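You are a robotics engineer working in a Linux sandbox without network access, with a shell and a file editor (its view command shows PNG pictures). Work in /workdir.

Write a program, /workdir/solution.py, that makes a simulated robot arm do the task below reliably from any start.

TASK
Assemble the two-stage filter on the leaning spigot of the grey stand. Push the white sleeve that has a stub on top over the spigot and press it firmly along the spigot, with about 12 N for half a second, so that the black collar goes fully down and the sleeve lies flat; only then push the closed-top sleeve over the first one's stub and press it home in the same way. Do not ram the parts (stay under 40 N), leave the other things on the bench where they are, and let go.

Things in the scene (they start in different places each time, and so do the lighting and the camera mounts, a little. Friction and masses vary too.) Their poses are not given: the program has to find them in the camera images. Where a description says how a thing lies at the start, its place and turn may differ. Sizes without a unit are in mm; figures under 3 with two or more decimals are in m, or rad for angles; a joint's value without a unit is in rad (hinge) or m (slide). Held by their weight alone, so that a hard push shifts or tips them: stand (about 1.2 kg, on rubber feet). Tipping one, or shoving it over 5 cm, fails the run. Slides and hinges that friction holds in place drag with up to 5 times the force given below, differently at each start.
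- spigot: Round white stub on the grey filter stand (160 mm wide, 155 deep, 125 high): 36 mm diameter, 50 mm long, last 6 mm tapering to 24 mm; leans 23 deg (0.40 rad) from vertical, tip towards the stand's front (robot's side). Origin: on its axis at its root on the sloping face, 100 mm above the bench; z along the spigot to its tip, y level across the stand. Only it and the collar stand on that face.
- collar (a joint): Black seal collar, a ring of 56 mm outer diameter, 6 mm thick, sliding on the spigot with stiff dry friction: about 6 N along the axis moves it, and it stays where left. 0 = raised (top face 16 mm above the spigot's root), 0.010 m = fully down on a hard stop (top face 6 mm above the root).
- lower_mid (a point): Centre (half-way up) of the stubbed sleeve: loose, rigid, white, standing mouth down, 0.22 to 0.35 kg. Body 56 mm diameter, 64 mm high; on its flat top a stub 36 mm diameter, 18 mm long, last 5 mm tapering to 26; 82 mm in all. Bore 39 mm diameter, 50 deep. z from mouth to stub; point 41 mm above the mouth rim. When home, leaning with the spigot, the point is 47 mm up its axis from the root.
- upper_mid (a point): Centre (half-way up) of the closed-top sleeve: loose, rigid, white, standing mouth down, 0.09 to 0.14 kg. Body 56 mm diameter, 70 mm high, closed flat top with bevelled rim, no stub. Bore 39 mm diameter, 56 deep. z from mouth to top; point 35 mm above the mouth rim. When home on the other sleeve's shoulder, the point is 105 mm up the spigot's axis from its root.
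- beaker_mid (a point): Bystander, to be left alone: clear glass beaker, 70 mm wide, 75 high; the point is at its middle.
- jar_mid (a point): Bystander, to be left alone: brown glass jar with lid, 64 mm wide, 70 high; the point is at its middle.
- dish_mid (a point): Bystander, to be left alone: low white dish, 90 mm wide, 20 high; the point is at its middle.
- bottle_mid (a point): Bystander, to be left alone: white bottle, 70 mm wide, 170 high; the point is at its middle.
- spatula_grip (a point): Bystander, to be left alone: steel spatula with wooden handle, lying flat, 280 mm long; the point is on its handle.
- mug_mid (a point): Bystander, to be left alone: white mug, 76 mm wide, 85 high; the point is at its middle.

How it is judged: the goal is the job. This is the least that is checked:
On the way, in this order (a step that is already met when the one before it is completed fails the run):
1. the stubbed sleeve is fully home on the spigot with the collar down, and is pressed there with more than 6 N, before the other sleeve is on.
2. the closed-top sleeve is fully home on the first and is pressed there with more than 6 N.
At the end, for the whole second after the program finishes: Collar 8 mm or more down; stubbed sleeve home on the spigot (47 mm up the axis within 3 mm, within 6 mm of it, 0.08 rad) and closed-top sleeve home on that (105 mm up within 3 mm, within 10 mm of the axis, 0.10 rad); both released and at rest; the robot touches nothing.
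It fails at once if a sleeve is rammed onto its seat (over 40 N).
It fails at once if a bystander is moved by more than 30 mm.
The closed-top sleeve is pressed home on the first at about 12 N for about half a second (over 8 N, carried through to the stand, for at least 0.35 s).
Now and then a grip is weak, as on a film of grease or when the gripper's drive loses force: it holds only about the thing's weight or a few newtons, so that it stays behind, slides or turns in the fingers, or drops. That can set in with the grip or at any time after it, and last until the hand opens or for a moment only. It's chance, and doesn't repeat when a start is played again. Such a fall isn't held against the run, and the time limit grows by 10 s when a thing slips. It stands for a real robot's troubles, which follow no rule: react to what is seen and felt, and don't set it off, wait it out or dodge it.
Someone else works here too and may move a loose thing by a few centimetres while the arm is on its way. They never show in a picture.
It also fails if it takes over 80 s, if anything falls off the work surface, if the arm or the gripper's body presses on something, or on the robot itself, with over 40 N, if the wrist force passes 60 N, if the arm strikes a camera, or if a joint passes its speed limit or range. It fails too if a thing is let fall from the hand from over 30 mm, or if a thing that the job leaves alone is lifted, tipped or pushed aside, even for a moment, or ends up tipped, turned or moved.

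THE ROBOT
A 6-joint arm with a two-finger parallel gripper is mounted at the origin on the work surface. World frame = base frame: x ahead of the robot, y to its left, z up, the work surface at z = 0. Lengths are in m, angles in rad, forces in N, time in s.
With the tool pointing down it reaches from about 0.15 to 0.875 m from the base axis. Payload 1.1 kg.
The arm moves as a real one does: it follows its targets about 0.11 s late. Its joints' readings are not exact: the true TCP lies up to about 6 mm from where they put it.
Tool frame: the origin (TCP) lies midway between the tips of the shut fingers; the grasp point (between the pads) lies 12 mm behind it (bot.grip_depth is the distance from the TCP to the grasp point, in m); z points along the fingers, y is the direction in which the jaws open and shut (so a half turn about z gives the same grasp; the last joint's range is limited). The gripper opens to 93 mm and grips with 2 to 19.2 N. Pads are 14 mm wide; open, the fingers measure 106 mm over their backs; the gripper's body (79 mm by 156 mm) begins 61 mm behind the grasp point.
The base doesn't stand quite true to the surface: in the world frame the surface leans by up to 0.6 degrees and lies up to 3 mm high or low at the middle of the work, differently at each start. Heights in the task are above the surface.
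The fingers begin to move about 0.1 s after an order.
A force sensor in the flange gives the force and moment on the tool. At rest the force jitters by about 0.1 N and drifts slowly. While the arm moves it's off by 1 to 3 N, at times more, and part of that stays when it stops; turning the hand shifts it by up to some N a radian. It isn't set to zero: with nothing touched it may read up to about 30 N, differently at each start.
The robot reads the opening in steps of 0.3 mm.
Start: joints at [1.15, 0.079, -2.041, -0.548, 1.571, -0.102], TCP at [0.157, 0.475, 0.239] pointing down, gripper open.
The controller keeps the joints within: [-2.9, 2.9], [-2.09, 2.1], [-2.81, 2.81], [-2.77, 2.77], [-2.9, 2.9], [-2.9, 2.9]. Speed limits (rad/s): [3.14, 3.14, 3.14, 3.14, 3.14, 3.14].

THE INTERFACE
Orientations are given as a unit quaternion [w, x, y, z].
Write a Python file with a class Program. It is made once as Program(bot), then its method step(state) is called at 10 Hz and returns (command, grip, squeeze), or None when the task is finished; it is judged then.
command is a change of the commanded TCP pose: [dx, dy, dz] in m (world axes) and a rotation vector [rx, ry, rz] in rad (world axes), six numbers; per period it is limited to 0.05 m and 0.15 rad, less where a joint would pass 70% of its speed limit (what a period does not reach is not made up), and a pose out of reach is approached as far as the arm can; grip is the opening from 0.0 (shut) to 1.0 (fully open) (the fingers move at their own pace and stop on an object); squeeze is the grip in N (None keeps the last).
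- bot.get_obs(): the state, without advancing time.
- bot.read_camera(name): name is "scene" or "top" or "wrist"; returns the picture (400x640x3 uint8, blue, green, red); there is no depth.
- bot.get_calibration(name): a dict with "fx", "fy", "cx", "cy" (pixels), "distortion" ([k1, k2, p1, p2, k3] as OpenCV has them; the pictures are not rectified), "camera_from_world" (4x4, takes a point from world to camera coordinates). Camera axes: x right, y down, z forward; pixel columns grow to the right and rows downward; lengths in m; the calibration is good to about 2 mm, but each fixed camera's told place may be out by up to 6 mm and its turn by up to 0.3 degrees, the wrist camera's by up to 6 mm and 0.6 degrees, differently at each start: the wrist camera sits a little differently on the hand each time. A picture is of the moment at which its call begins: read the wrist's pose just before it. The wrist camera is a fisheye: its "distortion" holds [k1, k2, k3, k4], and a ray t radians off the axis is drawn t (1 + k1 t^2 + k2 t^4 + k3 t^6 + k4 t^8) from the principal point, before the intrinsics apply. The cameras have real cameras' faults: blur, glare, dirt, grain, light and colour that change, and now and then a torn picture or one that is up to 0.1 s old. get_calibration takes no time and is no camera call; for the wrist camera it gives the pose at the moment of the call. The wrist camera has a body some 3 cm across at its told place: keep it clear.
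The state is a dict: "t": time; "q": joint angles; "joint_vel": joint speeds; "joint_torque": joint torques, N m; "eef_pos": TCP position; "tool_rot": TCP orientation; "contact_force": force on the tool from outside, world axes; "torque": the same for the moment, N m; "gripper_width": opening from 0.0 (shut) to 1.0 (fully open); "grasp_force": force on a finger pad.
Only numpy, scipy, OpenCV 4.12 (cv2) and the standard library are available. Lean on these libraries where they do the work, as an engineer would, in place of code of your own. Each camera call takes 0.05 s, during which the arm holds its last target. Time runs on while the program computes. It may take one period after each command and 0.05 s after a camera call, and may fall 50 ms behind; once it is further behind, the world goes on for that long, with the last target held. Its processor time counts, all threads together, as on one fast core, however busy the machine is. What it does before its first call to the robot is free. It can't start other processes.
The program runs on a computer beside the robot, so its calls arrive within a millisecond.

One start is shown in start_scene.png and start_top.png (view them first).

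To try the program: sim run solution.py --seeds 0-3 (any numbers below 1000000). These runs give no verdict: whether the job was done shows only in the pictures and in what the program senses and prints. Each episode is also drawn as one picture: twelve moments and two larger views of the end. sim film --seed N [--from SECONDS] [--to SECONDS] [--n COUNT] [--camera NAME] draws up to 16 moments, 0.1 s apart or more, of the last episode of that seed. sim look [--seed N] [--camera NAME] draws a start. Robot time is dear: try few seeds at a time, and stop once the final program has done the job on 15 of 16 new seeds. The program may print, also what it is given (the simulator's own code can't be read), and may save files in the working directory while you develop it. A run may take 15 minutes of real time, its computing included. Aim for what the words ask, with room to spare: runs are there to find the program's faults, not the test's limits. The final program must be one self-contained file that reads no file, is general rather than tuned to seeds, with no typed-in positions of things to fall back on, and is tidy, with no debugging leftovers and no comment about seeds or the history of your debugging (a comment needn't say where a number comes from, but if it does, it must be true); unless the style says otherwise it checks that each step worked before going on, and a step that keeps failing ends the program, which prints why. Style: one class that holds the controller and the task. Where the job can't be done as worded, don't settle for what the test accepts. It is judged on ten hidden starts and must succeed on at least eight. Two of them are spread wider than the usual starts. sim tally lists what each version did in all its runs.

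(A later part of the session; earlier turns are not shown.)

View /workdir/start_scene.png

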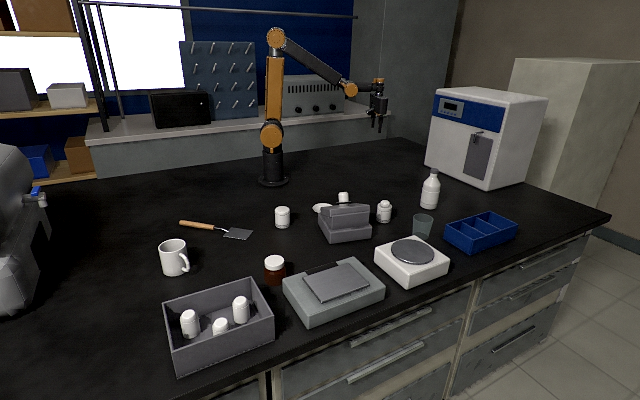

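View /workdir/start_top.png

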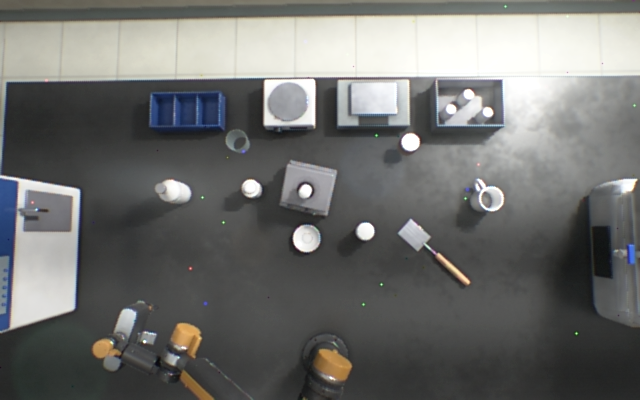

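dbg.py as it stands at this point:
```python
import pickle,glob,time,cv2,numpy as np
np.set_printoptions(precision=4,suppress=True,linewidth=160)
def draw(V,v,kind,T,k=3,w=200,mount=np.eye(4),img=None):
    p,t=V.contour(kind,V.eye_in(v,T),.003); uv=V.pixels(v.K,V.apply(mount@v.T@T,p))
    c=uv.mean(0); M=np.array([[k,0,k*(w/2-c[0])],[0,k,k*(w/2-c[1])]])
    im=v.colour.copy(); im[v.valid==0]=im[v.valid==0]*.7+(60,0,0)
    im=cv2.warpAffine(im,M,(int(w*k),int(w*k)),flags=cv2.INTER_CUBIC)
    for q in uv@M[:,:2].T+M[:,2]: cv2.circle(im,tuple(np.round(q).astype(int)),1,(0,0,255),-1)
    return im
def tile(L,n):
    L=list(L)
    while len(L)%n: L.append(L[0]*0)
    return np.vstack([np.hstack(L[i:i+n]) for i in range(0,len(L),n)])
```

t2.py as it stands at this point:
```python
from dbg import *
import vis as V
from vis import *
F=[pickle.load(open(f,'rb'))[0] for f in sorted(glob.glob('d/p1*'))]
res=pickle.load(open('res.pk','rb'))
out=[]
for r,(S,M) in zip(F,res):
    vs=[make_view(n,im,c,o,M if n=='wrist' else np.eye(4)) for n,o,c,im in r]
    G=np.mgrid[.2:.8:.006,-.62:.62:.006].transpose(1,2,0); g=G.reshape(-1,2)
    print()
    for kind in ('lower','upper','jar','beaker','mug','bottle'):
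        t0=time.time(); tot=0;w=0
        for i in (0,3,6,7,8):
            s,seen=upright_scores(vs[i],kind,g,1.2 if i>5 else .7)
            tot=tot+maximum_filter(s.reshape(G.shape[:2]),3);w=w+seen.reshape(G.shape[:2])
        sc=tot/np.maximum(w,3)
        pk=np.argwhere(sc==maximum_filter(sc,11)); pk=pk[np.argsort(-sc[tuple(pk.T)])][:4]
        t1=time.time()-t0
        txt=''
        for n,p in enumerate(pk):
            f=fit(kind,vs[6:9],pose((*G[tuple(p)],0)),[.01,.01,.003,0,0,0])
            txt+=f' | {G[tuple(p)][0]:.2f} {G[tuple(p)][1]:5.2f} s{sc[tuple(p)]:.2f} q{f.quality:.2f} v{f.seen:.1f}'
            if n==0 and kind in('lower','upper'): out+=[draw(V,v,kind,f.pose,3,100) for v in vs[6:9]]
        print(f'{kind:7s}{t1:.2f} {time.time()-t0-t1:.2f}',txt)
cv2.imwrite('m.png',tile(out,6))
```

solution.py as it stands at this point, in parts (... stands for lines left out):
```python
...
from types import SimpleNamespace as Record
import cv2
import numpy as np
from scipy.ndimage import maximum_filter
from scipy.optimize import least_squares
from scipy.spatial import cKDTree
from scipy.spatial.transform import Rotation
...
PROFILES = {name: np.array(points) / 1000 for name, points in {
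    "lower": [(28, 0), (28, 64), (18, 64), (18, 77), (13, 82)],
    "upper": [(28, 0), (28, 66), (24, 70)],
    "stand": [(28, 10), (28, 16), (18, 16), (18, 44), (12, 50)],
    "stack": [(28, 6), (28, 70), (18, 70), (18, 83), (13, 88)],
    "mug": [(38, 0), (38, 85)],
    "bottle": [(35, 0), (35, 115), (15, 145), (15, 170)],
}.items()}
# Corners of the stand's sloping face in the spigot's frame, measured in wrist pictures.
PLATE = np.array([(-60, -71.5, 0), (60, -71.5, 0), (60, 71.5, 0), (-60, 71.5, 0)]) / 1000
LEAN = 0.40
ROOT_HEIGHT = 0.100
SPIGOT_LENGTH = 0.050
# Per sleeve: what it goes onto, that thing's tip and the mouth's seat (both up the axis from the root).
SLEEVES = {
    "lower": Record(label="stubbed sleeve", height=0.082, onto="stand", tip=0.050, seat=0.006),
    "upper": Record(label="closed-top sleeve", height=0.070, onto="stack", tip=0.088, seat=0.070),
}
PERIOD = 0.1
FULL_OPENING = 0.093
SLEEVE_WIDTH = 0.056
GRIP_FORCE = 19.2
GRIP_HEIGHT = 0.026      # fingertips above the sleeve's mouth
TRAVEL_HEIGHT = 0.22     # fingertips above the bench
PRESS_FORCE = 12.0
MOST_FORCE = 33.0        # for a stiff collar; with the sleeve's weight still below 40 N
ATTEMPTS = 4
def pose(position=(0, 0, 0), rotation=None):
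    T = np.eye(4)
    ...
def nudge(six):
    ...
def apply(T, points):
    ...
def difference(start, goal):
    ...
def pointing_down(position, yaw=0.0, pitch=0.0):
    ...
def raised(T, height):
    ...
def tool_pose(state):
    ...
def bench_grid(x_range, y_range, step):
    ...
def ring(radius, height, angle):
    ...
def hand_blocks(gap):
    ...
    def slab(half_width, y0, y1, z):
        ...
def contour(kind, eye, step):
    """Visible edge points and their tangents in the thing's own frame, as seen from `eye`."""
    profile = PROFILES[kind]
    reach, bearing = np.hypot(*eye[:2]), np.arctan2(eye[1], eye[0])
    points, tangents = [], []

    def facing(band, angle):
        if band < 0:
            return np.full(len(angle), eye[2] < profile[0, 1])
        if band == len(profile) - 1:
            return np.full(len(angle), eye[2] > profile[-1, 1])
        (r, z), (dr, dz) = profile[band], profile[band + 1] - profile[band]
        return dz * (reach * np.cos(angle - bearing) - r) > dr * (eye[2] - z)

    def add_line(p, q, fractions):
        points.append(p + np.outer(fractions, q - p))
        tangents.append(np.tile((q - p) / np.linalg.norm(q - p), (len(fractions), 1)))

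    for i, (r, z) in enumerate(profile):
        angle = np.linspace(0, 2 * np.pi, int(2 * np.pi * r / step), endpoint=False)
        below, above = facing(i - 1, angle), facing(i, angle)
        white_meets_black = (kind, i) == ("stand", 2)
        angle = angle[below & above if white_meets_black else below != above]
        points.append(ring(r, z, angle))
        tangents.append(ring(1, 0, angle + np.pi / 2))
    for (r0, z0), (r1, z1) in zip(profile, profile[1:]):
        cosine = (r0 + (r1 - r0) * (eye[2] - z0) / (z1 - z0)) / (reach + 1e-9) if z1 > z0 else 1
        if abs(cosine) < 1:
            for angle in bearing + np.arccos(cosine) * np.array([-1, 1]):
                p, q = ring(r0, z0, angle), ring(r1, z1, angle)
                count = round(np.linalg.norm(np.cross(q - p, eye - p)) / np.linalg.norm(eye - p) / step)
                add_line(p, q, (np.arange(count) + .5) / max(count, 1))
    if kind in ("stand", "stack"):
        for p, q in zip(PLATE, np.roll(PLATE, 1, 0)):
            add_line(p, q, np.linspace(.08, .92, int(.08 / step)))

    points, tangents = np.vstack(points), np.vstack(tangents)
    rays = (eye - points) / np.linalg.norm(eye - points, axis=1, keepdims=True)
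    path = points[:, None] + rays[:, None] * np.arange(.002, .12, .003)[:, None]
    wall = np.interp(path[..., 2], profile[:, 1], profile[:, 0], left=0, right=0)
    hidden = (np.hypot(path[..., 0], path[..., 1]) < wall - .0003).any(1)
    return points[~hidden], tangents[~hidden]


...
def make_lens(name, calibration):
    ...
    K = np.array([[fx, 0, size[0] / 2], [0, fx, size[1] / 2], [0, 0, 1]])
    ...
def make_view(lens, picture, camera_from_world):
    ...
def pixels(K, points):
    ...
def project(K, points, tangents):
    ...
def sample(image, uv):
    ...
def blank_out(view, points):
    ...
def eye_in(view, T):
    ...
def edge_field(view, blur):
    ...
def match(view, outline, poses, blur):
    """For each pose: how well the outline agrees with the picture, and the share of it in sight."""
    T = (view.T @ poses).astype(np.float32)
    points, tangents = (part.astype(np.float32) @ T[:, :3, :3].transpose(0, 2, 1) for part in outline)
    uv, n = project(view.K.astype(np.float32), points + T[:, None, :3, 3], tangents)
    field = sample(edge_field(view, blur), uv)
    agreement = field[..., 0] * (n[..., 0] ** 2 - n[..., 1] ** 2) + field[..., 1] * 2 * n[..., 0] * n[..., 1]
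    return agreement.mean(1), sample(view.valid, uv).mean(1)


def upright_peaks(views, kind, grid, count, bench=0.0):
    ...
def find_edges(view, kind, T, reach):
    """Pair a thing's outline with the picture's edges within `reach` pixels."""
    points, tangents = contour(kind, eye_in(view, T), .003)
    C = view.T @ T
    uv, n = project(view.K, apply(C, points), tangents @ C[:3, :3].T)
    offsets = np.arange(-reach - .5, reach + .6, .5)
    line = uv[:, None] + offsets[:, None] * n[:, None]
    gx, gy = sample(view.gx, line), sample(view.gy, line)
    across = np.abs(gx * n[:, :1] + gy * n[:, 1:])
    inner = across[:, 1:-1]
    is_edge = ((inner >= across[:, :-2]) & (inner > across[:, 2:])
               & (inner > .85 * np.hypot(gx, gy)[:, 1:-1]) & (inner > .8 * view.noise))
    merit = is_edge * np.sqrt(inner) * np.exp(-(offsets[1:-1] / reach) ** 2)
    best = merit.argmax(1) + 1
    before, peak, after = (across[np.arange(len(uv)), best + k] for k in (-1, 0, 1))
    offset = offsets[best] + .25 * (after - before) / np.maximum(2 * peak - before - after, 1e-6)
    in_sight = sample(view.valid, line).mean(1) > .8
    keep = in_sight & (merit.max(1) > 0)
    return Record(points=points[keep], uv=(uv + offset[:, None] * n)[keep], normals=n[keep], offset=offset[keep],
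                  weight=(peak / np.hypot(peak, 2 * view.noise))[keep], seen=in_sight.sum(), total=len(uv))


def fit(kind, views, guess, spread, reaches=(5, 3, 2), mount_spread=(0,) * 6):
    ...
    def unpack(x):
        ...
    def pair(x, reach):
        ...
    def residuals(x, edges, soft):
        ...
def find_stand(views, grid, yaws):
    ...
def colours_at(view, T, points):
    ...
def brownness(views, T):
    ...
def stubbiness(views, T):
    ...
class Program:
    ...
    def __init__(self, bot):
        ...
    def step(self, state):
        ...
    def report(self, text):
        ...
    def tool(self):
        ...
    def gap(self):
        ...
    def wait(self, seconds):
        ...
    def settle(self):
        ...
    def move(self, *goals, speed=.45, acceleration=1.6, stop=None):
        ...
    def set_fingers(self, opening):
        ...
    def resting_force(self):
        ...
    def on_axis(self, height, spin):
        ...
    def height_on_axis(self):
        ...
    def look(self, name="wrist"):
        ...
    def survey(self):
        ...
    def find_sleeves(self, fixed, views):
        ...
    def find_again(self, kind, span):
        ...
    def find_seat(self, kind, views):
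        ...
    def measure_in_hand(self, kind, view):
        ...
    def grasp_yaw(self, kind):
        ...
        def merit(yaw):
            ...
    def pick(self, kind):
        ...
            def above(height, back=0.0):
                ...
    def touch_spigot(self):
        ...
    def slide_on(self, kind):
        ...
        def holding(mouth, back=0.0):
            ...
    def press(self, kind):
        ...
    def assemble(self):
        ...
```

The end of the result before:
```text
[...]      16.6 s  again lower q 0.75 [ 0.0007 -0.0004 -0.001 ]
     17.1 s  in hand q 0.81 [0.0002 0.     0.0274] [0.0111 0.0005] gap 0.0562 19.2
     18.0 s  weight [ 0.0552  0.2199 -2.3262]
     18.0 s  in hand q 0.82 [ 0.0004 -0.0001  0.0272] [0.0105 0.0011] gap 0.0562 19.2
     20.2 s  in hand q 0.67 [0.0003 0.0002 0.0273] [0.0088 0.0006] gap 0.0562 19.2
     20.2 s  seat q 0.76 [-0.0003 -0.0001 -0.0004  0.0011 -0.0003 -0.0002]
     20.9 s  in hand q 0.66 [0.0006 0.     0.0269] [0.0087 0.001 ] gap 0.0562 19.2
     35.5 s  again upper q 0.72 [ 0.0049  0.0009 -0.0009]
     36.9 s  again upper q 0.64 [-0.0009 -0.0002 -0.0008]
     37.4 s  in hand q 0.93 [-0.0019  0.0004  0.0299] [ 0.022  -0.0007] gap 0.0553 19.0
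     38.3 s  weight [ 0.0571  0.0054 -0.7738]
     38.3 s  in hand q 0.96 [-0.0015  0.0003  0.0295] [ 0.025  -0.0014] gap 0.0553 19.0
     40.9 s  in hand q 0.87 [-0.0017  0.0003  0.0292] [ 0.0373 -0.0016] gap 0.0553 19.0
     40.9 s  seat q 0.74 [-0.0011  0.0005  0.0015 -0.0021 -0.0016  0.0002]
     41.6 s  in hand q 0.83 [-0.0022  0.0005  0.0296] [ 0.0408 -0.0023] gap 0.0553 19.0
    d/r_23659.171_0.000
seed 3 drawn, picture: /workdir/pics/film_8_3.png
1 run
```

```bash
cd /workdir; grep -E "touch|slide|press" d/r_*.txt | cut -c1-90; cat > show.py <<'E'
import sys
from dbg import *
import solution as V
def load(f):
    rec,log,fits=pickle.load(open(f,'rb')); L={}
    def view(i,T=None):
        n,o,c,im=rec[i]
        if n not in L: L[n]=V.make_lens(n,c)
        v=V.make_view(L[n],im,np.array(c['camera_from_world']) if T is None else T); v.tool=V.tool_pose(o); v.t=o['t']; v.o=o
        return v
    return rec,log,fits,view
if __name__=='__main__':
    f=sorted(glob.glob('d/r_*'+sys.argv[1]+'*.pkl'))[-1]; t0,t1=(float(a) for a in sys.argv[2:4]); st=int(sys.argv[4]) if len(sys.argv)>4 else 1
    rec,log,fits,view=load(f); best={}
    for kind,vs,g,T,q in fits:
        for i,C in vs:
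            if t0<=rec[i][1]['t']<=t1 and (q>best.get((i,kind),(-1,))[0]): best[i,kind]=(q,C,T)
    out=[]
    for (i,kind),(q,C,T) in list(best.items())[::st]:
        v=view(i,C); im=draw(V,v,kind,T,2,200); cv2.putText(im,f'{v.t:.1f} {kind} {q:.2f}',(5,20),0,.6,(0,255,255),2); out.append(im)
    cv2.imwrite('m.png',tile(out[:20],5))
E
python3 show.py "" 5 80
```

View /workdir/m.png

View /workdir/pics/film_8_3.png

```text
  7.7 touch 62.38 62.00 0.23
  7.8 touch 62.43 61.30 0.09
  7.9 touch 62.17 60.60 0.06
  8.0 touch 61.23 59.90 0.04
  8.1 touch 60.32 59.20 0.60
  8.2 touch 59.51 58.50 -0.19
  8.3 touch 58.76 57.80 0.31
  8.4 touch 58.04 57.10 -0.05
  8.5 touch 57.33 56.40 -0.17
  8.6 touch 56.62 55.70 -0.71
  8.7 touch 55.92 55.00 -0.32
  8.8 touch 55.22 54.30 -0.11
  8.9 touch 54.52 53.60 0.05
  9.0 touch 53.82 52.90 -0.23
  9.1 touch 53.12 52.20 -0.10
  9.2 touch 52.42 51.50 0.68
  9.3 touch 51.72 50.80 0.62
  9.4 touch 51.02 50.10 -0.02
  9.5 touch 50.32 49.40 0.35
  9.6 touch 49.62 48.70 0.59
  9.7 touch 48.92 48.00 0.68
  9.8 touch 48.22 47.30 0.28
  9.9 touch 47.52 46.60 0.80
 10.0 touch 46.82 45.90 0.58
 10.1 touch 46.12 45.20 -0.02
 10.2 touch 45.42 44.50 0.47
 10.3 touch 44.72 43.80 0.39
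 10.4 touch 44.02 43.10 -0.18
 10.5 touch 43.32 42.40 0.72
 10.6 touch 42.62 41.70 0.14
 10.7 touch 41.92 41.00 0.24
 10.8 touch 41.43 40.30 5.81
 10.9 touch 41.36 40.30 10.00
 11.0 touch 41.36 40.30 9.72
 11.1 touch 41.36 40.30 9.93
 11.2 touch 41.36 40.30 9.57
 11.3 touch 41.36 40.30 9.67
 21.2 slide [ 0.2388  0.2956 56.2662] [ 0.0101 -0.0322  0.1044]
 21.3 slide [ 0.5562  0.2802 56.4161] [-0.2545  0.1781  0.5544]
 21.4 slide [ 1.156   0.2304 55.5176] [0.1096 0.2182 0.6308]
 21.5 slide [ 0.8275  0.3022 53.1475] [ 0.4247 -0.0907  0.8404]
 21.6 slide [ 0.6245  0.3391 50.824 ] [-0.2235  0.2252  0.8812]
 21.7 slide [ 0.578   0.3401 48.7004] [-0.4901 -0.3564  0.8875]
 21.8 slide [ 0.5703  0.3402 46.6594] [0.4214 0.0839 0.8327]
 21.9 slide [ 0.5622  0.3405 44.6388] [0.8383 0.4304 0.5777]
 22.0 slide [ 0.5623  0.3395 42.6318] [-0.5273 -0.0728  0.5774]
 22.1 slide [ 0.5609  0.1041 40.708 ] [-0.8316 -0.2477  1.5474]
 22.2 slide [ 0.6493 -0.3595 38.9941] [-2.3377 -1.3592  4.0014]
 22.3 slide [ 0.2999 -0.6066 36.8988] [-2.751  -1.2511  1.9439]
 22.4 slide [-0.6398 -0.3493 34.0794] [-2.566  -1.2771  2.2135]
 22.5 slide [-0.5346 -0.3416 32.1554] [-3.2789 -1.2232  2.3479]
 22.6 slide [-0.4932 -0.3264 30.3007] [-2.8396 -2.4742  2.0972]
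 22.7 slide [-0.5077 -0.2989 28.4125] [-2.9673 -2.782   2.1362]
 22.8 slide [-0.5417 -0.2874 26.4787] [-2.44   -2.4239  1.9267]
 22.9 slide [-0.5983 -0.2824 24.5115] [-2.9823 -2.5844  1.2869]
 23.0 slide [-0.7078 -0.2655 22.653 ] [-2.5627 -2.8141  2.2957]
 23.1 slide [-0.7461 -0.2654 21.6509] [-2.512  -2.3768  1.6002]
 23.2 slide [-0.7513 -0.2874 20.9499] [-2.9236 -2.3563  1.5915]
 23.3 slide [-0.7917 -0.3047 20.2004] [-2.5364 -1.9096  1.9843]
 23.4 slide [-0.8579 -0.3162 19.4147] [-1.9668 -2.2902  1.4785]
 23.5 slide [-0.9175 -0.3361 18.6226] [-2.1888 -1.7565  1.2119]
 23.6 slide [-0.9637 -0.3737 17.8265] [-2.3696 -0.9306  1.3655]
 23.7 slide [-1.01   -0.427  17.0436] [-1.6258 -1.2392  1.2123]
 23.8 slide [-1.0514 -0.4854 16.2745] [-1.7579 -0.528   1.0542]
 23.9 slide [-1.0824 -0.5548 15.4992] [-1.6094 -0.1002  1.1551]
 24.0 slide [-1.1226 -0.5379 14.708 ] [-1.5194 -0.7604  1.5352]
 24.1 slide [-1.2011 -0.5077 13.8897] [-1.1628 -0.487   1.0118]
 24.2 slide [-1.2455 -0.5235 13.0893] [-1.2485 -0.7872  0.5546]
 24.3 slide [-1.2744 -0.5541 12.2877] [-1.0713 -0.0701  1.1102]
 24.4 slide [-1.3019 -0.5888 11.4872] [-1.0222 -0.0292  0.8236]
 24.5 slide [-1.3227 -0.6194 10.6865] [-0.593   0.228   0.9128]
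 24.6 slide [-1.3457 -0.6484  9.8817] [-0.0755  0.264   0.7451]
 24.7 slide [-1.3743 -0.6733  9.0715] [-0.2845  0.2662  0.9554]
 24.8 slide [-1.2402 -0.7204  8.6863] [-4.4064  0.7037  8.7524]
 26.9 press 28.79 28.64 0.11
 27.0 press 28.80 28.04 0.23
 27.1 press 28.82 27.44 -0.21
 27.2 press 28.70 26.84 0.23
 27.3 press 27.70 26.24 -0.17
 27.4 press 26.66 25.64 0.22
 27.5 press 25.76 25.04 -0.08
 27.6 press 25.11 24.44 -0.16
 27.7 press 24.60 23.84 0.55
 27.8 press 24.03 23.24 0.26
 27.9 press 23.43 22.64 0.60
 28.0 press 22.84 22.04 1.08
 28.1 press 22.24 21.44 0.71
 28.2 press 21.65 20.84 0.58
 28.3 press 21.05 20.24 0.53
 28.4 press 20.45 19.64 1.15
 28.5 press 19.85 19.04 0.45
 28.6 press 19.25 18.44 0.74
 28.7 press 18.66 17.84 0.58
 28.8 press 18.05 17.24 0.82
 28.9 press 17.46 16.64 0.56
 29.0 press 16.86 16.04 0.52
 29.1 press 16.25 15.44 0.33
 29.2 press 15.66 14.84 0.28
 29.3 press 15.05 14.24 0.95
 29.4 press 14.45 13.64 1.23
 29.5 press 13.86 13.04 1.32
 29.6 press 13.25 12.44 0.54
 29.7 press 12.65 11.84 0.91
 29.8 press 12.06 11.24 1.04
 29.9 press 11.46 10.64 1.23
 30.0 press 10.86 10.04 1.46
 30.1 press 10.26 9.44 1.42
 30.2 press 9.66 8.84 1.64
 30.3 press 9.06 8.24 1.40
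 30.4 press 8.46 7.64 0.83
 30.5 press 8.09 7.04 3.37
 30.6 press 8.01 6.44 7.05
 30.7 press 7.91 5.84 10.09
 30.8 press 7.44 5.24 10.00
 30.9 press 6.85 4.64 10.33
 31.0 press 6.25 4.04 10.60
 31.1 press 5.64 3.44 10.13
 31.2 press 5.04 2.84 10.45
 31.3 press 4.44 2.24 9.72
 31.4 press 3.84 1.64 9.26
 31.5 press 3.24 1.04 10.06
 31.6 press 2.64 0.44 9.74
 31.7 press 2.04 -0.16 10.44
 31.8 press 1.44 -0.76 10.17
 31.9 press 0.88 -0.83 10.05
 32.0 press 0.66 -0.91 9.46
 32.1 press 0.59 -1.01 9.80
 32.2 press 0.50 -1.10 9.60
 32.3 press 0.41 -1.20 9.70
 32.4 press 0.32 -1.29 9.62
 32.5 press 0.23 -1.38 10.01
 32.6 press 0.21 -1.46 10.66
 32.7 press 0.20 -1.52 10.99
 32.8 press 0.20 -1.56 11.44
 41.9 slide [-0.4515 -0.1296 93.6072] [ 0.1703 -0.1975  0.0867]
 42.0 slide [-0.1789 -0.1208 93.7489] [0.0203 0.349  0.1206]
 42.1 slide [ 0.2549 -0.1407 92.7517] [-0.0046 -0.2785 -0.1179]
 42.2 slide [-0.0405 -0.0784 90.3842] [ 0.5277  0.192  -0.4027]
 42.3 slide [-0.2094 -0.0579 88.0805] [-0.1334 -0.4158 -0.8054]
 42.4 slide [-0.3404 -0.0358 86.0602] [ 0.4149  0.5532 -0.7021]
 42.5 slide [-0.3603 -0.0383 84.9745] [ 0.7213  0.5318 -1.1425]
 42.6 slide [-0.2518 -0.0576 84.2788] [ 0.752   0.6426 -0.5962]
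 42.7 slide [-0.2376 -0.0629 83.5078] [ 0.723   0.8463 -0.3263]
 42.8 slide [-0.2528 -0.0622 82.6897] [ 0.9868  0.4152 -0.7096]
 42.9 slide [-0.2686 -0.0596 81.8674] [ 0.2291  0.5307 -1.0778]
 43.0 slide [-0.275  -0.0598 81.0542] [ 0.2839  0.5805 -0.9785]
 43.1 slide [-0.2815 -0.0586 80.2443] [ 0.1813  0.1618 -1.0001]
 43.2 slide [-0.2811 -0.0589 79.4429] [ 0.6603  0.3217 -0.1238]
 43.3 slide [-0.2847 -0.0585 78.64  ] [ 0.8223  0.5804 -0.0439]
 43.4 slide [-0.2825 -0.0582 77.8393] [ 0.3331 -0.3863 -0.0344]
 43.5 slide [-0.2852 -0.1358 77.0682] [ 0.1015 -0.2863  0.4636]
 43.6 slide [-0.2565 -0.3092 76.3777] [-0.2893 -0.1787  1.6152]
 43.7 slide [-0.2075 -0.4972 75.711 ] [-1.0263 -0.9467  2.9715]
 43.8 slide [-0.1265 -0.691  75.0615] [-2.2506 -0.6174  4.4921]
 43.9 slide [-0.6845 -0.6474 73.7271] [-1.6914 -1.3897  0.2461]
 44.0 slide [-1.0375 -0.4621 72.5299] [-1.1127 -1.0122  0.3431]
 44.1 slide [-1.1023 -0.3575 71.792 ] [-1.266  -0.8822  0.4715]
 44.2 slide [-1.0006 -0.3515 71.1255] [-1.911  -1.0875  0.4917]
 44.3 slide [-0.9192 -0.3585 70.4194] [-1.8944 -1.3313  0.5449]
 44.4 slide [-0.8816 -0.3533 69.6883] [-1.4177 -1.3807  0.8375]
 44.5 slide [-0.859  -0.3481 68.939 ] [-2.2301 -1.8783  1.0323]
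 44.6 slide [-0.8418 -0.3475 68.1734] [-2.5099 -1.6887  0.5566]
 44.7 slide [-0.8591 -0.3458 67.4011] [-2.0482 -2.0434  0.4151]
 44.8 slide [-0.8957 -0.3433 66.6292] [-1.7782 -1.7158  0.3581]
 44.9 slide [-0.9235 -0.3535 65.8512] [-2.0293 -1.374   0.0958]
 45.0 slide [-0.9568 -0.3623 65.0609] [-2.5383 -1.619   0.4872]
 45.1 slide [-1.0087 -0.3663 64.2708] [-2.1732 -1.7884  0.3226]
 45.2 slide [-1.0766 -0.3682 63.4859] [-1.5776 -1.5547  0.0456]
 45.3 slide [-1.1177 -0.3853 62.7137] [-1.4476 -1.6394  0.4928]
 45.4 slide [-0.7417 -0.5884 62.3057] [-1.857  -1.3435  2.978 ]
 45.5 slide [-0.3152 -0.7249 61.9517] [-1.6127 -1.1286  5.2184]
 45.6 slide [ 0.3881 -0.8482 61.7945] [-3.1339 -0.4958  9.9309]
 47.7 press 28.80 28.64 0.02
 47.8 press 28.86 28.04 0.17
 47.9 press 28.91 27.44 0.02
 48.0 press 28.86 26.84 0.10
 48.1 press 27.95 26.24 -0.23
 48.2 press 26.97 25.64 0.35
 48.3 press 26.14 25.04 0.28
 48.4 press 25.42 24.44 0.07
 48.5 press 24.76 23.84 0.44
 48.6 press 24.12 23.24 0.07
 48.7 press 23.48 22.64 0.80
 48.8 press 22.85 22.04 0.72
 48.9 press 22.24 21.44 0.45
 49.0 press 21.62 20.84 0.78
 49.1 press 21.00 20.24 0.35
 49.2 press 20.39 19.64 -0.29
 49.3 press 19.86 19.04 0.30
 49.4 press 19.28 18.44 0.69
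 49.5 press 18.67 17.84 1.32
 49.6 press 18.06 17.24 0.42
 49.7 press 17.46 16.64 0.82
 49.8 press 16.86 16.04 0.79
 49.9 press 16.26 15.44 0.71
 50.0 press 15.66 14.84 0.30
 50.1 press 15.06 14.24 0.77
 50.2 press 14.46 13.64 0.60
 50.3 press 13.86 13.04 0.43
 50.4 press 13.26 12.44 0.52
 50.5 press 12.66 11.84 0.25
 50.6 press 12.06 11.24 0.89
 50.7 press 11.46 10.64 -0.08
 50.8 press 10.86 10.04 0.62
 50.9 press 10.26 9.44 0.24
 51.0 press 9.66 8.84 0.79
 51.1 press 9.06 8.24 0.61
 51.2 press 8.45 7.64 1.30
 51.3 press 7.86 7.04 0.71
 51.4 press 7.26 6.44 0.13
 51.5 press 6.66 5.84 0.25
 51.6 press 6.05 5.24 0.05
 51.7 press 5.46 4.64 0.19
 51.8 press 4.86 4.04 0.38
 51.9 press 4.26 3.44 0.10
 52.0 press 3.66 2.84 0.19
 52.1 press 3.06 2.24 0.37
 52.2 press 2.46 1.64 0.18
 52.3 press 1.86 1.04 -0.23
 52.4 press 1.27 0.55 -0.09
 52.5 press 0.75 0.07 0.78
 52.6 press 0.29 -0.38 0.88
 52.7 press -0.17 -0.83 1.14
 52.8 press -0.61 -1.26 0.83
 52.9 press -1.05 -1.71 0.54
 53.0 press -1.48 -2.17 1.34
 53.1 press -1.54 -2.59 3.33
 53.2 press -1.60 -2.94 5.11
 53.3 press -1.66 -3.22 7.73
 53.4 press -1.67 -3.39 8.73
 53.5 press -1.68 -3.52 8.87
 53.6 press -1.69 -3.64 9.28
```

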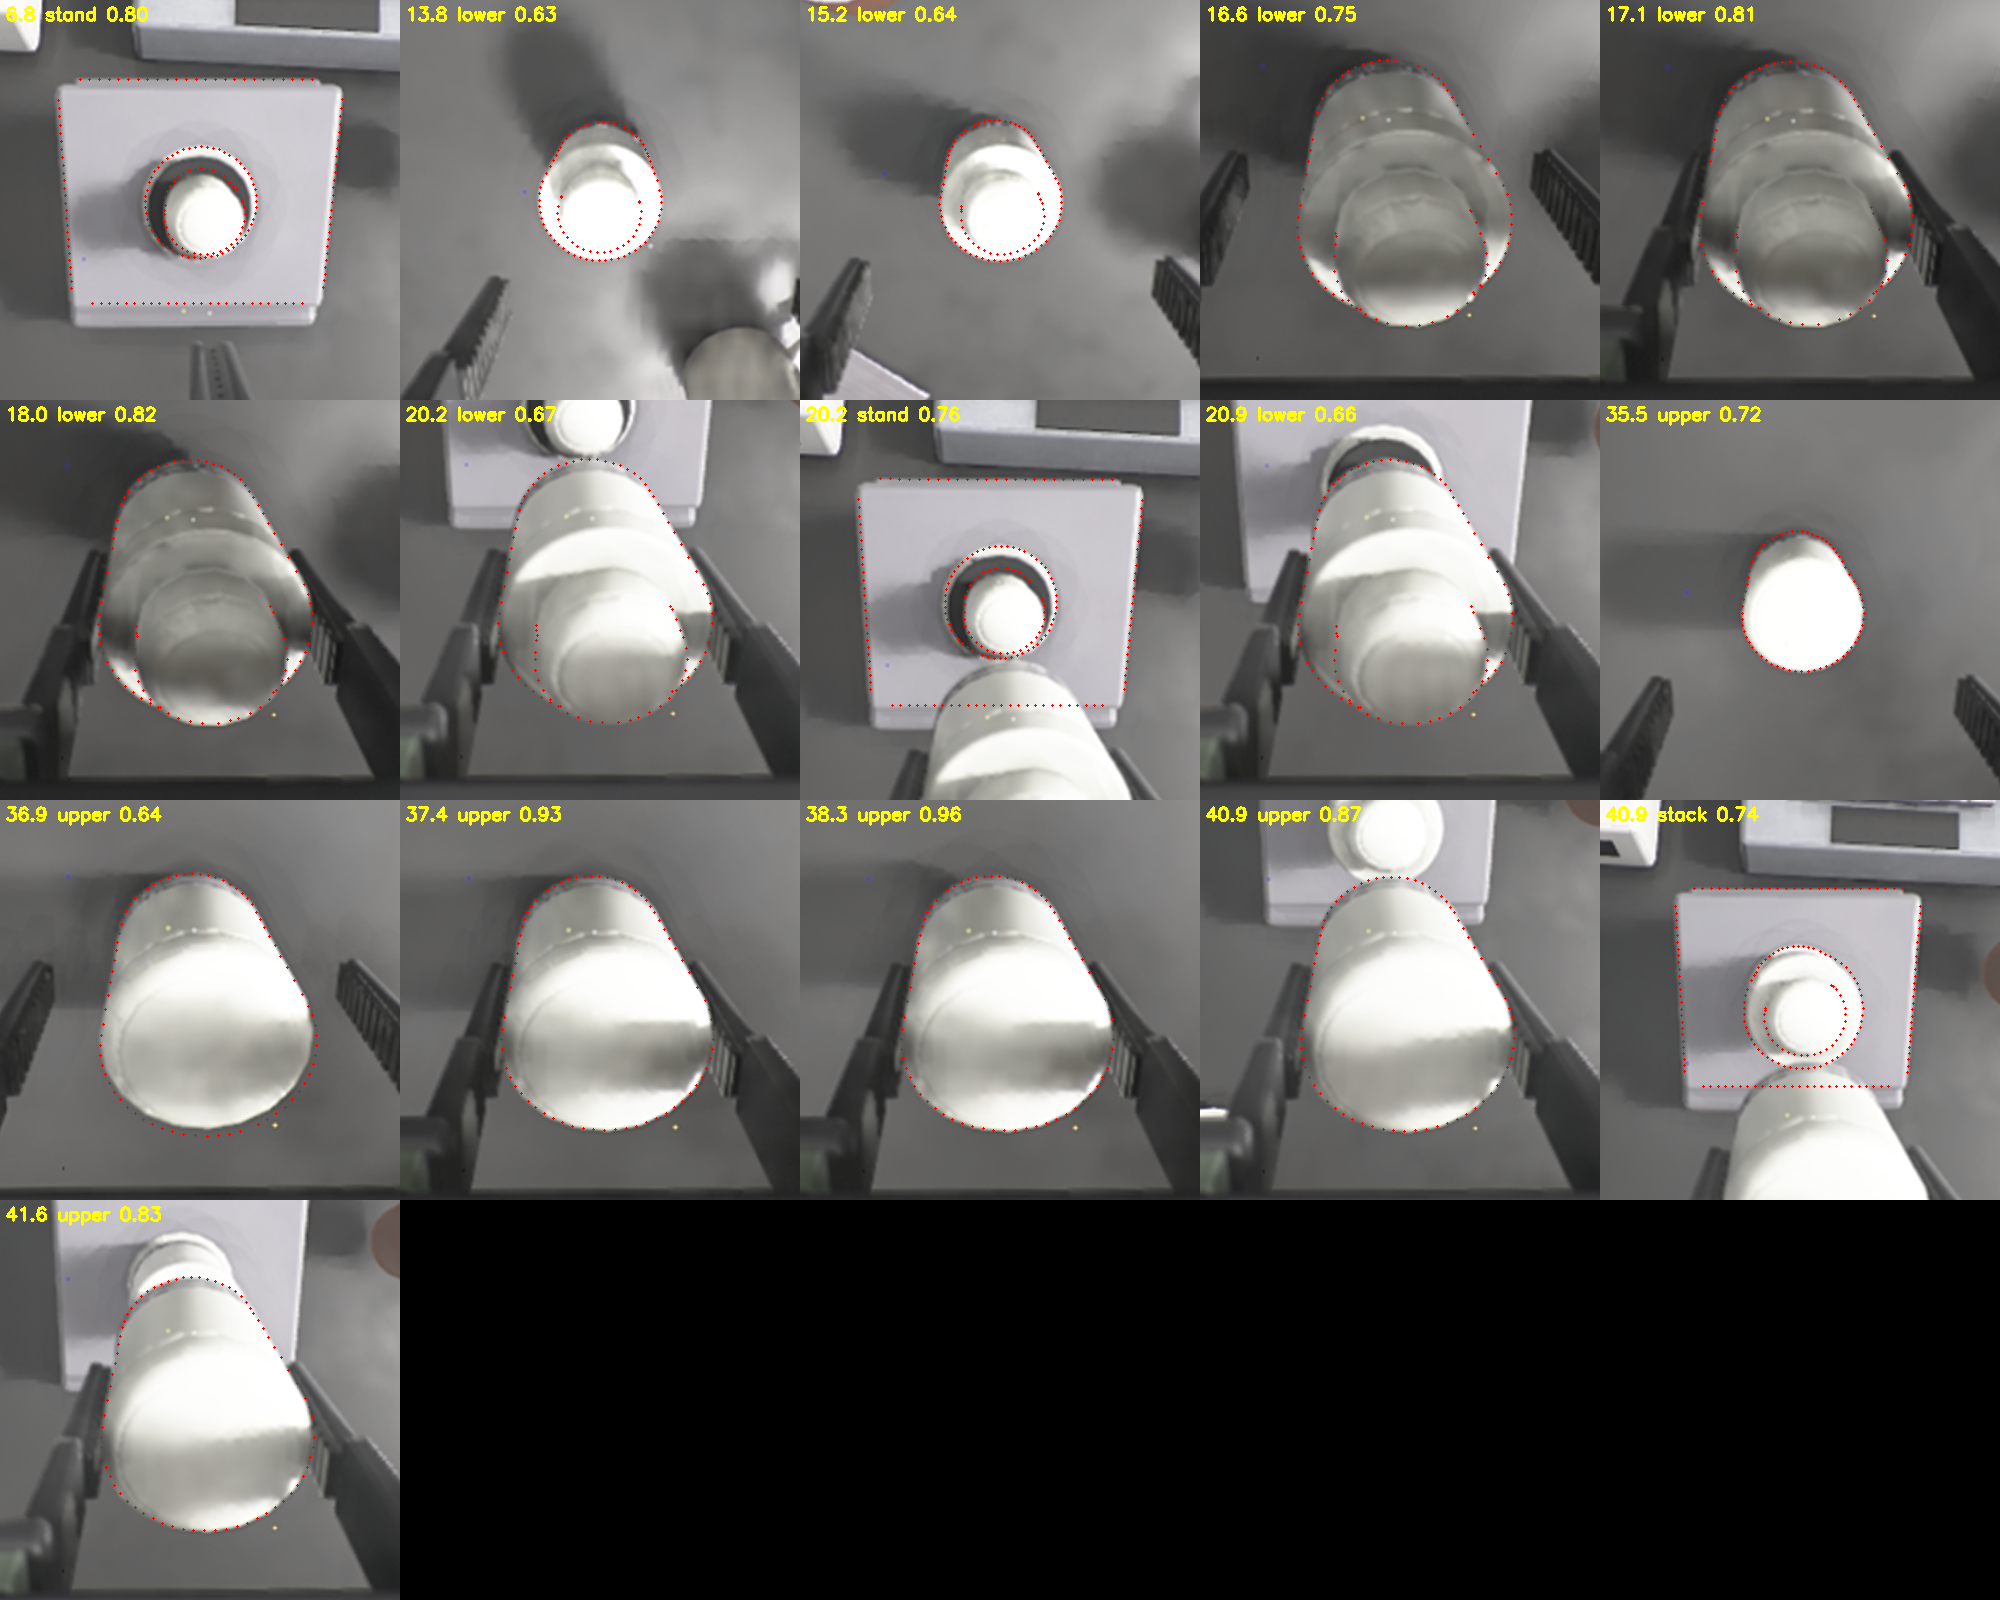

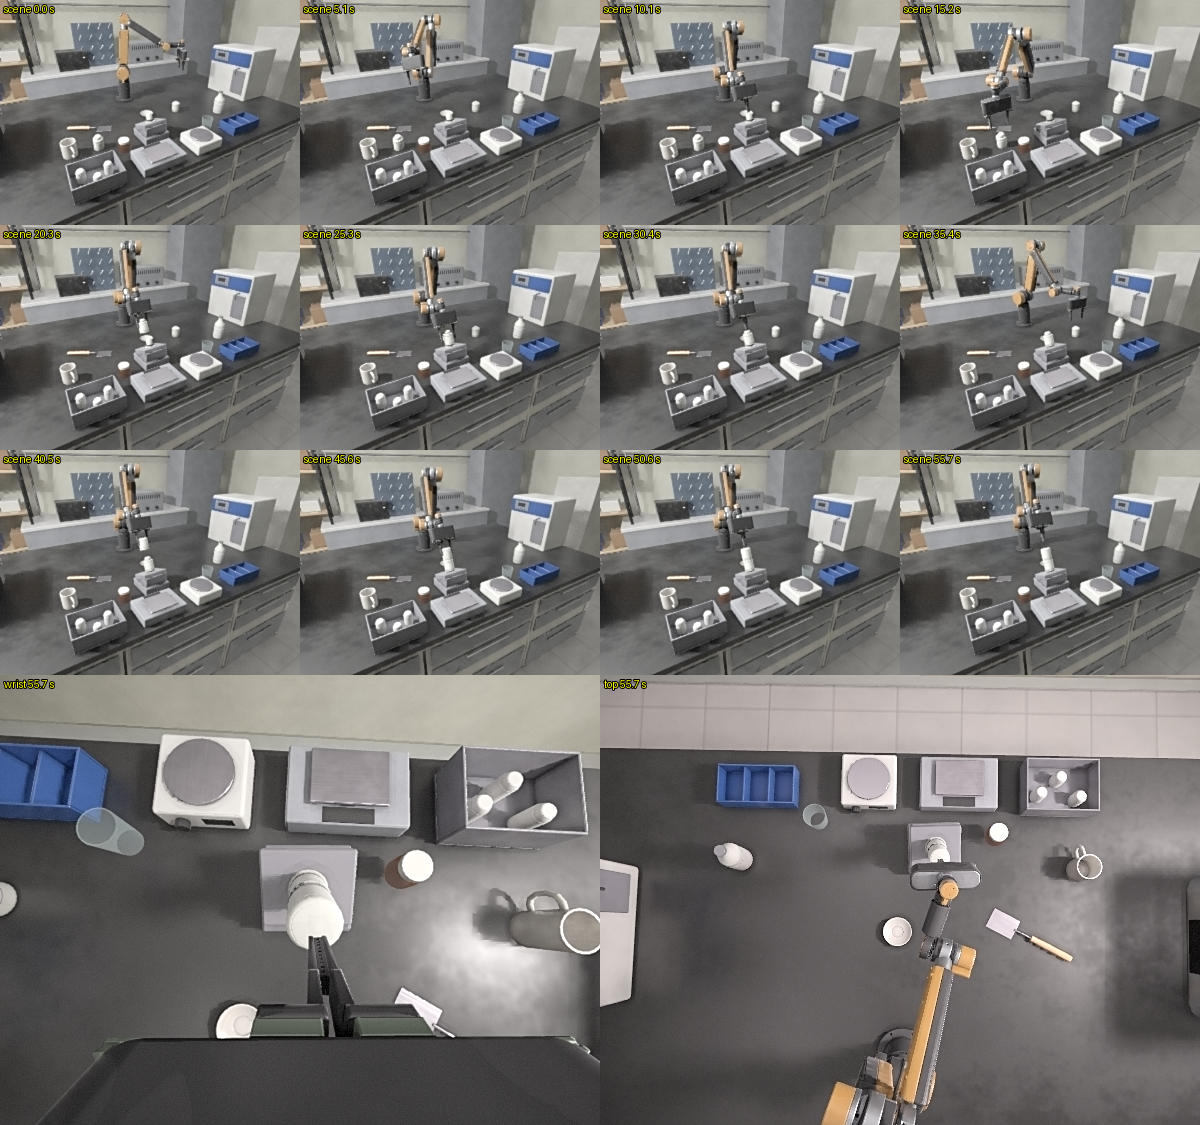

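```bash
cd /workdir; cat > t4.py <<'E'
from show import *
from solution import *
rec,log,fits,view=load(sorted(glob.glob('d/r_*.pkl'))[0])
out=[]
for kind,vs,g,T,q in fits:
    if kind=='stand':
        for i,C in vs:
            v=view(i,C); print(i,v.t,eye_in(v,T),q)
            G=np.mgrid[.1:-.1:-.00033,.1:-.1:-.00033].transpose(1,2,0); G=np.dstack([G,0*G[...,0]])
            im=cv2.remap(v.colour,pixels(v.K,apply(C@T,G)).astype('f4'),None,cv2.INTER_CUBIC)
            for a in np.arange(0,600,30.3):
                for b in np.arange(0,600,30.3): cv2.circle(im,(int(a),int(b)),1,(0,0,255),-1)
            out.append(im)
cv2.imwrite('m.png',tile(out[:4]+out[5:6]+[cv2.resize(view(1).colour[190:290,270:370],out[0].shape[:2],interpolation=cv2.INTER_CUBIC)],3))
E
python3 t4.py
```

View /workdir/m.png

```text
2 1.6 [-0.0621  0.364   0.3844] 0.8024705359438993
3 2.95 [-0.0003  0.1054  0.4116] 0.8024705359438993
4 4.3 [-0.065  -0.1583  0.3888] 0.8024705359438993
5 6.7583 [0.0473 0.015  0.2547] 0.7286251278375996
5 6.7583 [0.0434 0.015  0.2521] 0.7982622327864171
11 20.1583 [0.0371 0.0138 0.2531] 0.7513373938546488
11 20.1583 [0.0372 0.0138 0.2528] 0.7617653502015663
```

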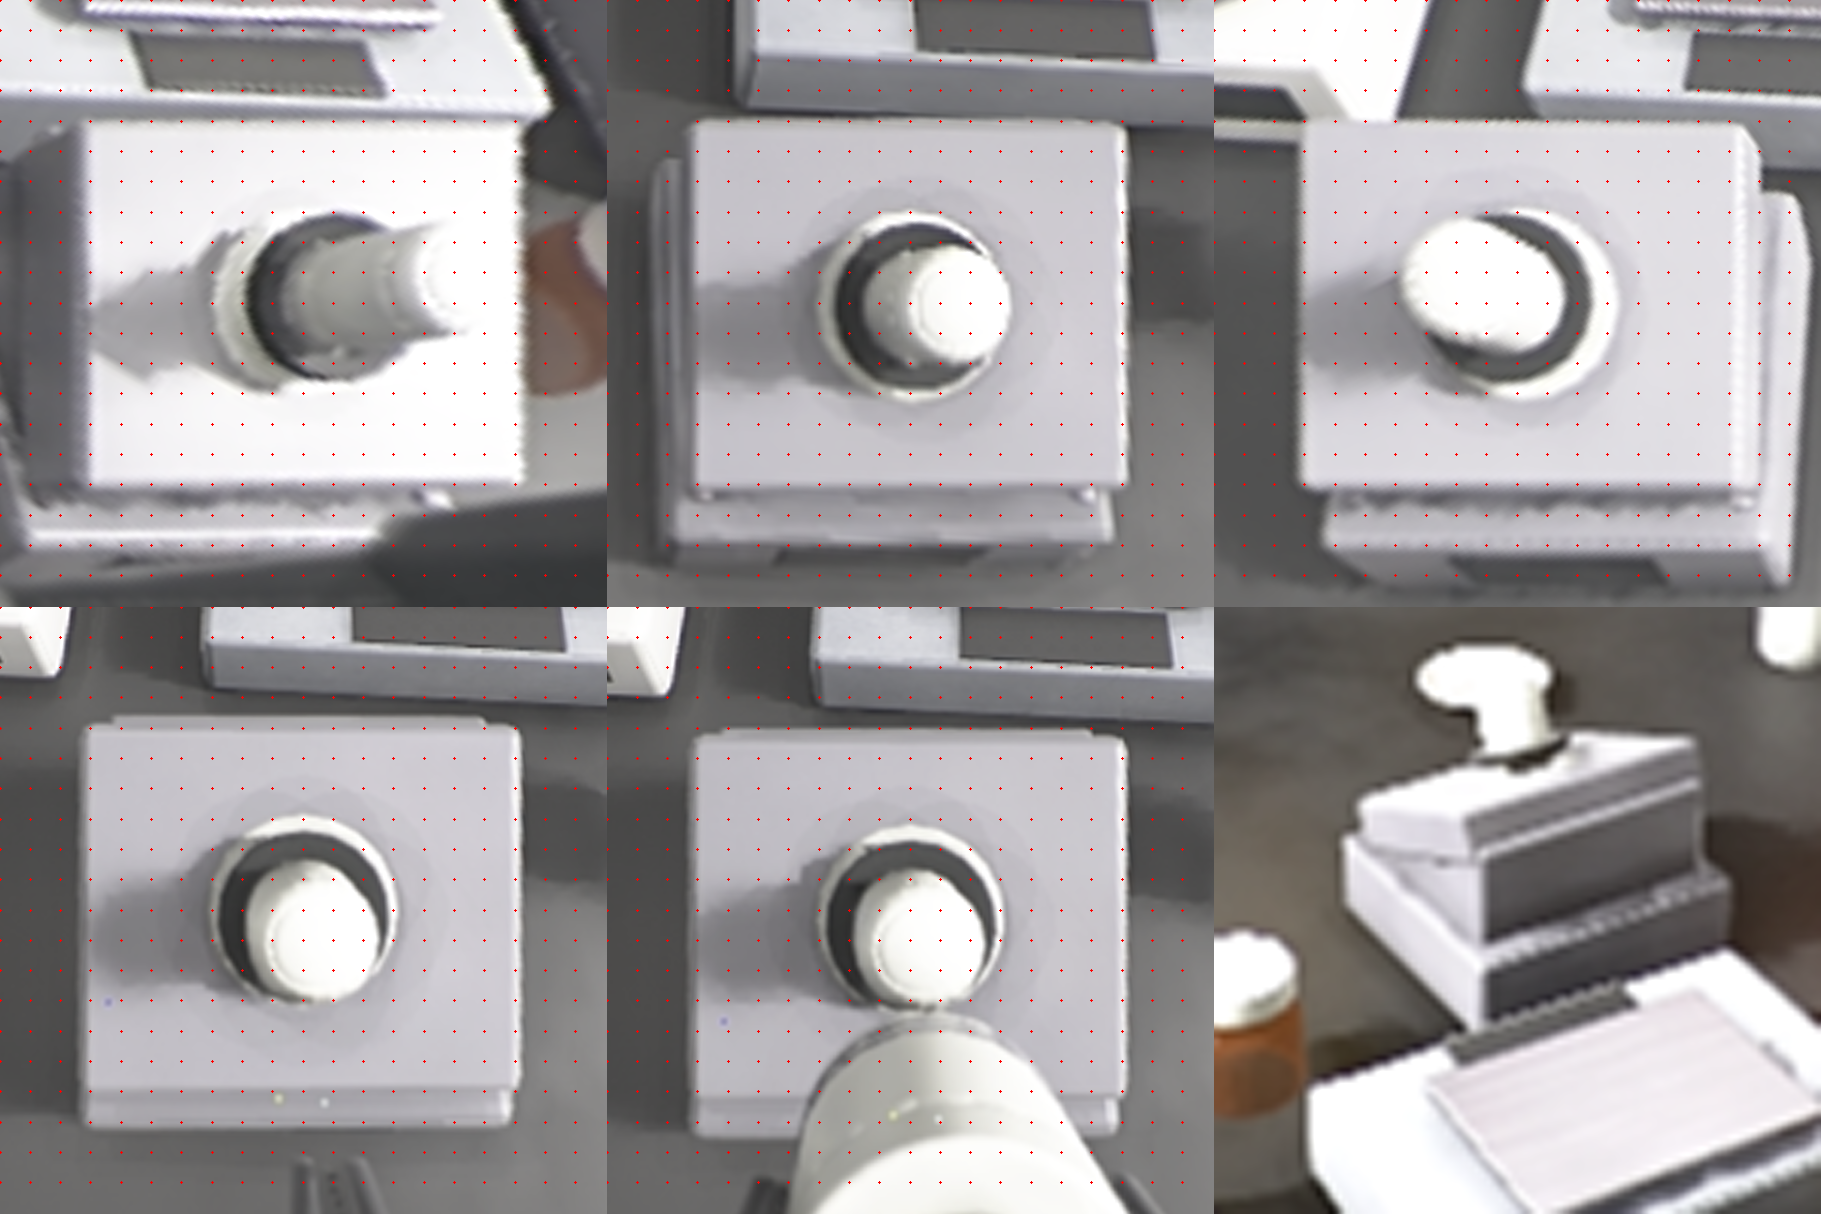

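```bash
cd /workdir; python3 - <<'E'
s=open('solution.py').read()
s=s.replace('''    """Visible edge points and their tangents in the thing's own frame, as seen from `eye`."""''','''    """Visible edge points and their tangents in the thing's own frame, as seen from `eye`.

    The third array tells where an edge is known to be light inside (1) or dark inside (-1).
    """''')
s=s.replace("    points, tangents = [], []\n","    points, tangents, shades = [], [], []\n")
s=s.replace('''(len(fractions), 1)))
''','''(len(fractions), 1)))
        shades.append(0 * fractions)
''')
s=s.replace('''        white_meets_black = (kind, i) == ("stand", 2)
        angle = angle[below & above if white_meets_black else below != above]
''','''        shade = COLLAR_RIMS[i] if kind == "stand" else 0
        angle = angle[below & above if shade > 0 else below != above]
        shades.append(np.full(len(angle), shade))
''')
s=s.replace('''        for p, q in zip(PLATE, np.roll(PLATE, 1, 0)):''','''        for p, q in zip(PLATE, PLATE[1:]):''')
s=s.replace('''# Corners of the stand's sloping face in the spigot's frame, measured in wrist pictures.
PLATE = np.array([(-60, -71.5, 0), (60, -71.5, 0), (60, 71.5, 0), (-60, 71.5, 0)]) / 1000''','''COLLAR_RIMS = (-1, -1, 1, 0, 0)  # which of the stand's rims are dark (-1) or light (1) inside
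# Sides and front of the stand's sloping face in the spigot's frame, measured in wrist pictures.
# Its rear edge is left out: another edge lies close behind it.
PLATE = np.array([(60, -71.5, 0), (-60, -71.5, 0), (-60, 71.5, 0), (60, 71.5, 0)]) / 1000''')
s=s.replace("return points[~hidden], tangents[~hidden]","return points[~hidden], tangents[~hidden], np.concatenate(shades)[~hidden]")
s=s.replace("for part in outline)","for part in outline[:2])")
s=s.replace("points, tangents = contour(kind, eye_in(view, T), .003)","points, tangents, shades = contour(kind, eye_in(view, T), .003)")
s=s.replace("    across = np.abs(gx * n[:, :1] + gy * n[:, 1:])\n","    slope = gx * n[:, :1] + gy * n[:, 1:]\n    across = np.where(shades[:, None] == 0, np.abs(slope), slope * shades[:, None])\n")
open('solution.py','w').write(s)
E
cat > t5.py <<'E'
from show import *
import solution as V
from solution import *
F=[pickle.load(open(f,'rb'))[0] for f in sorted(glob.glob('d/p1*'))]
res=pickle.load(open('res.pk','rb'))
def mk(r):
    n,o,c,im=r; v=make_view(make_lens(n,c),im,np.array(c['camera_from_world'])); v.tool=tool_pose(o)
    for b in hand_blocks(o['gripper_width']*.093): blank_out(v,apply(v.tool,b))
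    return v
sets=[([mk(x) for x in r[6:10]],S) for r,(S,M) in zip(F,res)]
rec,log,fits,view=load(sorted(glob.glob('d/r_*.pkl'))[0])
sets.append(([mk(rec[i]) for i in (2,3,4,5)],fits[0][3]))
for vs,S in sets:
    f=fit('stand',vs,S,(.01,.01,.01,.01,.01,.05),(5,4,3,2,2),(.004,)*3+(.007,)*3)
    acc={}
    for v in vs:
        v.T=f.mount@v.T; e=find_edges(v,'stand',f.pose,3); p=e.points
        C=v.T@f.pose; rad=p*(1,1,0); pl=np.abs(p[:,2])<1e-6
        rad[pl&(np.abs(p[:,1])>V.PLATE[2,1]-1e-5),0]=0; rad[pl&(p[:,0]<V.PLATE[2,0]+1e-5),1]=0
        rad/=np.linalg.norm(rad,axis=1,keepdims=True)
        J=((pixels(v.K,apply(C,p+rad*.001))-pixels(v.K,apply(C,p)))*e.normals).sum(1)
        r=np.hypot(p[:,0],p[:,1])
        for k,m in dict(side=pl&(rad[:,0]==0),front=pl&(rad[:,1]==0),collar=np.abs(r-V.PROFILES['stand'][0,0])<1e-4,base=(r<.02)&(p[:,2]<.0161),spig=(r<.02)&(p[:,2]>.0161)).items(): acc.setdefault(k,[]).extend((e.offset/J)[m])
    print(f'{f.quality:.2f}',f.pose[:3,3],f.mount[:3,3],Rotation.from_matrix(f.pose[:3,:3]).as_euler('ZYX'),{k:(round(float(np.median(a)),2),len(a)) for k,a in acc.items()})
E
python3 t5.py
```

```text
0.69 [ 0.6192 -0.0872  0.1025] [-0.0001  0.0006  0.0023] [ 0.0563 -0.4179 -0.0084] {'side': (0.06, 208), 'front': (-0.13, 104), 'collar': (-1.55, 24), 'base': (1.02, 43), 'spig': (-0.52, 103)}
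0.76 [0.5755 0.0645 0.1008] [-0.0001  0.0016  0.0034] [-0.2513 -0.4085  0.0084] {'side': (-0.29, 208), 'front': (-0.09, 104), 'collar': (-1.15, 138), 'base': (0.56, 47), 'spig': (-0.55, 108)}
0.68 [0.6274 0.0006 0.1005] [-0.0001 -0.0007  0.0015] [-0.2485 -0.4025 -0.0231] {'side': (0.31, 208), 'front': (-0.17, 104), 'collar': (-0.7, 31), 'base': (1.21, 25), 'spig': (-0.59, 113)}
0.62 [ 0.532  -0.0356  0.1025] [0.     0.0003 0.0022] [ 0.2659 -0.3854  0.001 ] {'side': (0.73, 198), 'front': (0.08, 100), 'collar': (-0.75, 116), 'base': (0.69, 36), 'spig': (-0.42, 99)}
0.65 [ 0.5976 -0.0435  0.1044] [ 0.      0.0011 -0.    ] [-0.0612 -0.4004 -0.0169] {'side': (0.09, 207), 'front': (-0.15, 104), 'collar': (-1.58, 101), 'base': (0.08, 37), 'spig': (-0.28, 108)}
0.63 [0.6124 0.1412 0.1013] [-0.      0.0005  0.0021] [-0.1354 -0.3986  0.0227] {'side': (0.89, 200), 'front': (-0.07, 104), 'collar': (-1.67, 49), 'base': (0.33, 44), 'spig': (-0.16, 112)}
0.64 [ 0.6175 -0.0867  0.1024] [ 0.0031 -0.0019  0.0023] [ 0.0549 -0.4034 -0.015 ] {'side': (0.16, 205), 'front': (-0.04, 87), 'collar': (-1.65, 25), 'base': (1.17, 40), 'spig': (-0.63, 94)}
/workdir/solution.py:264: RuntimeWarning: invalid value encountered in sqrt
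  merit = is_edge * np.sqrt(inner) * np.exp(-(offsets[1:-1] / reach) ** 2)
```

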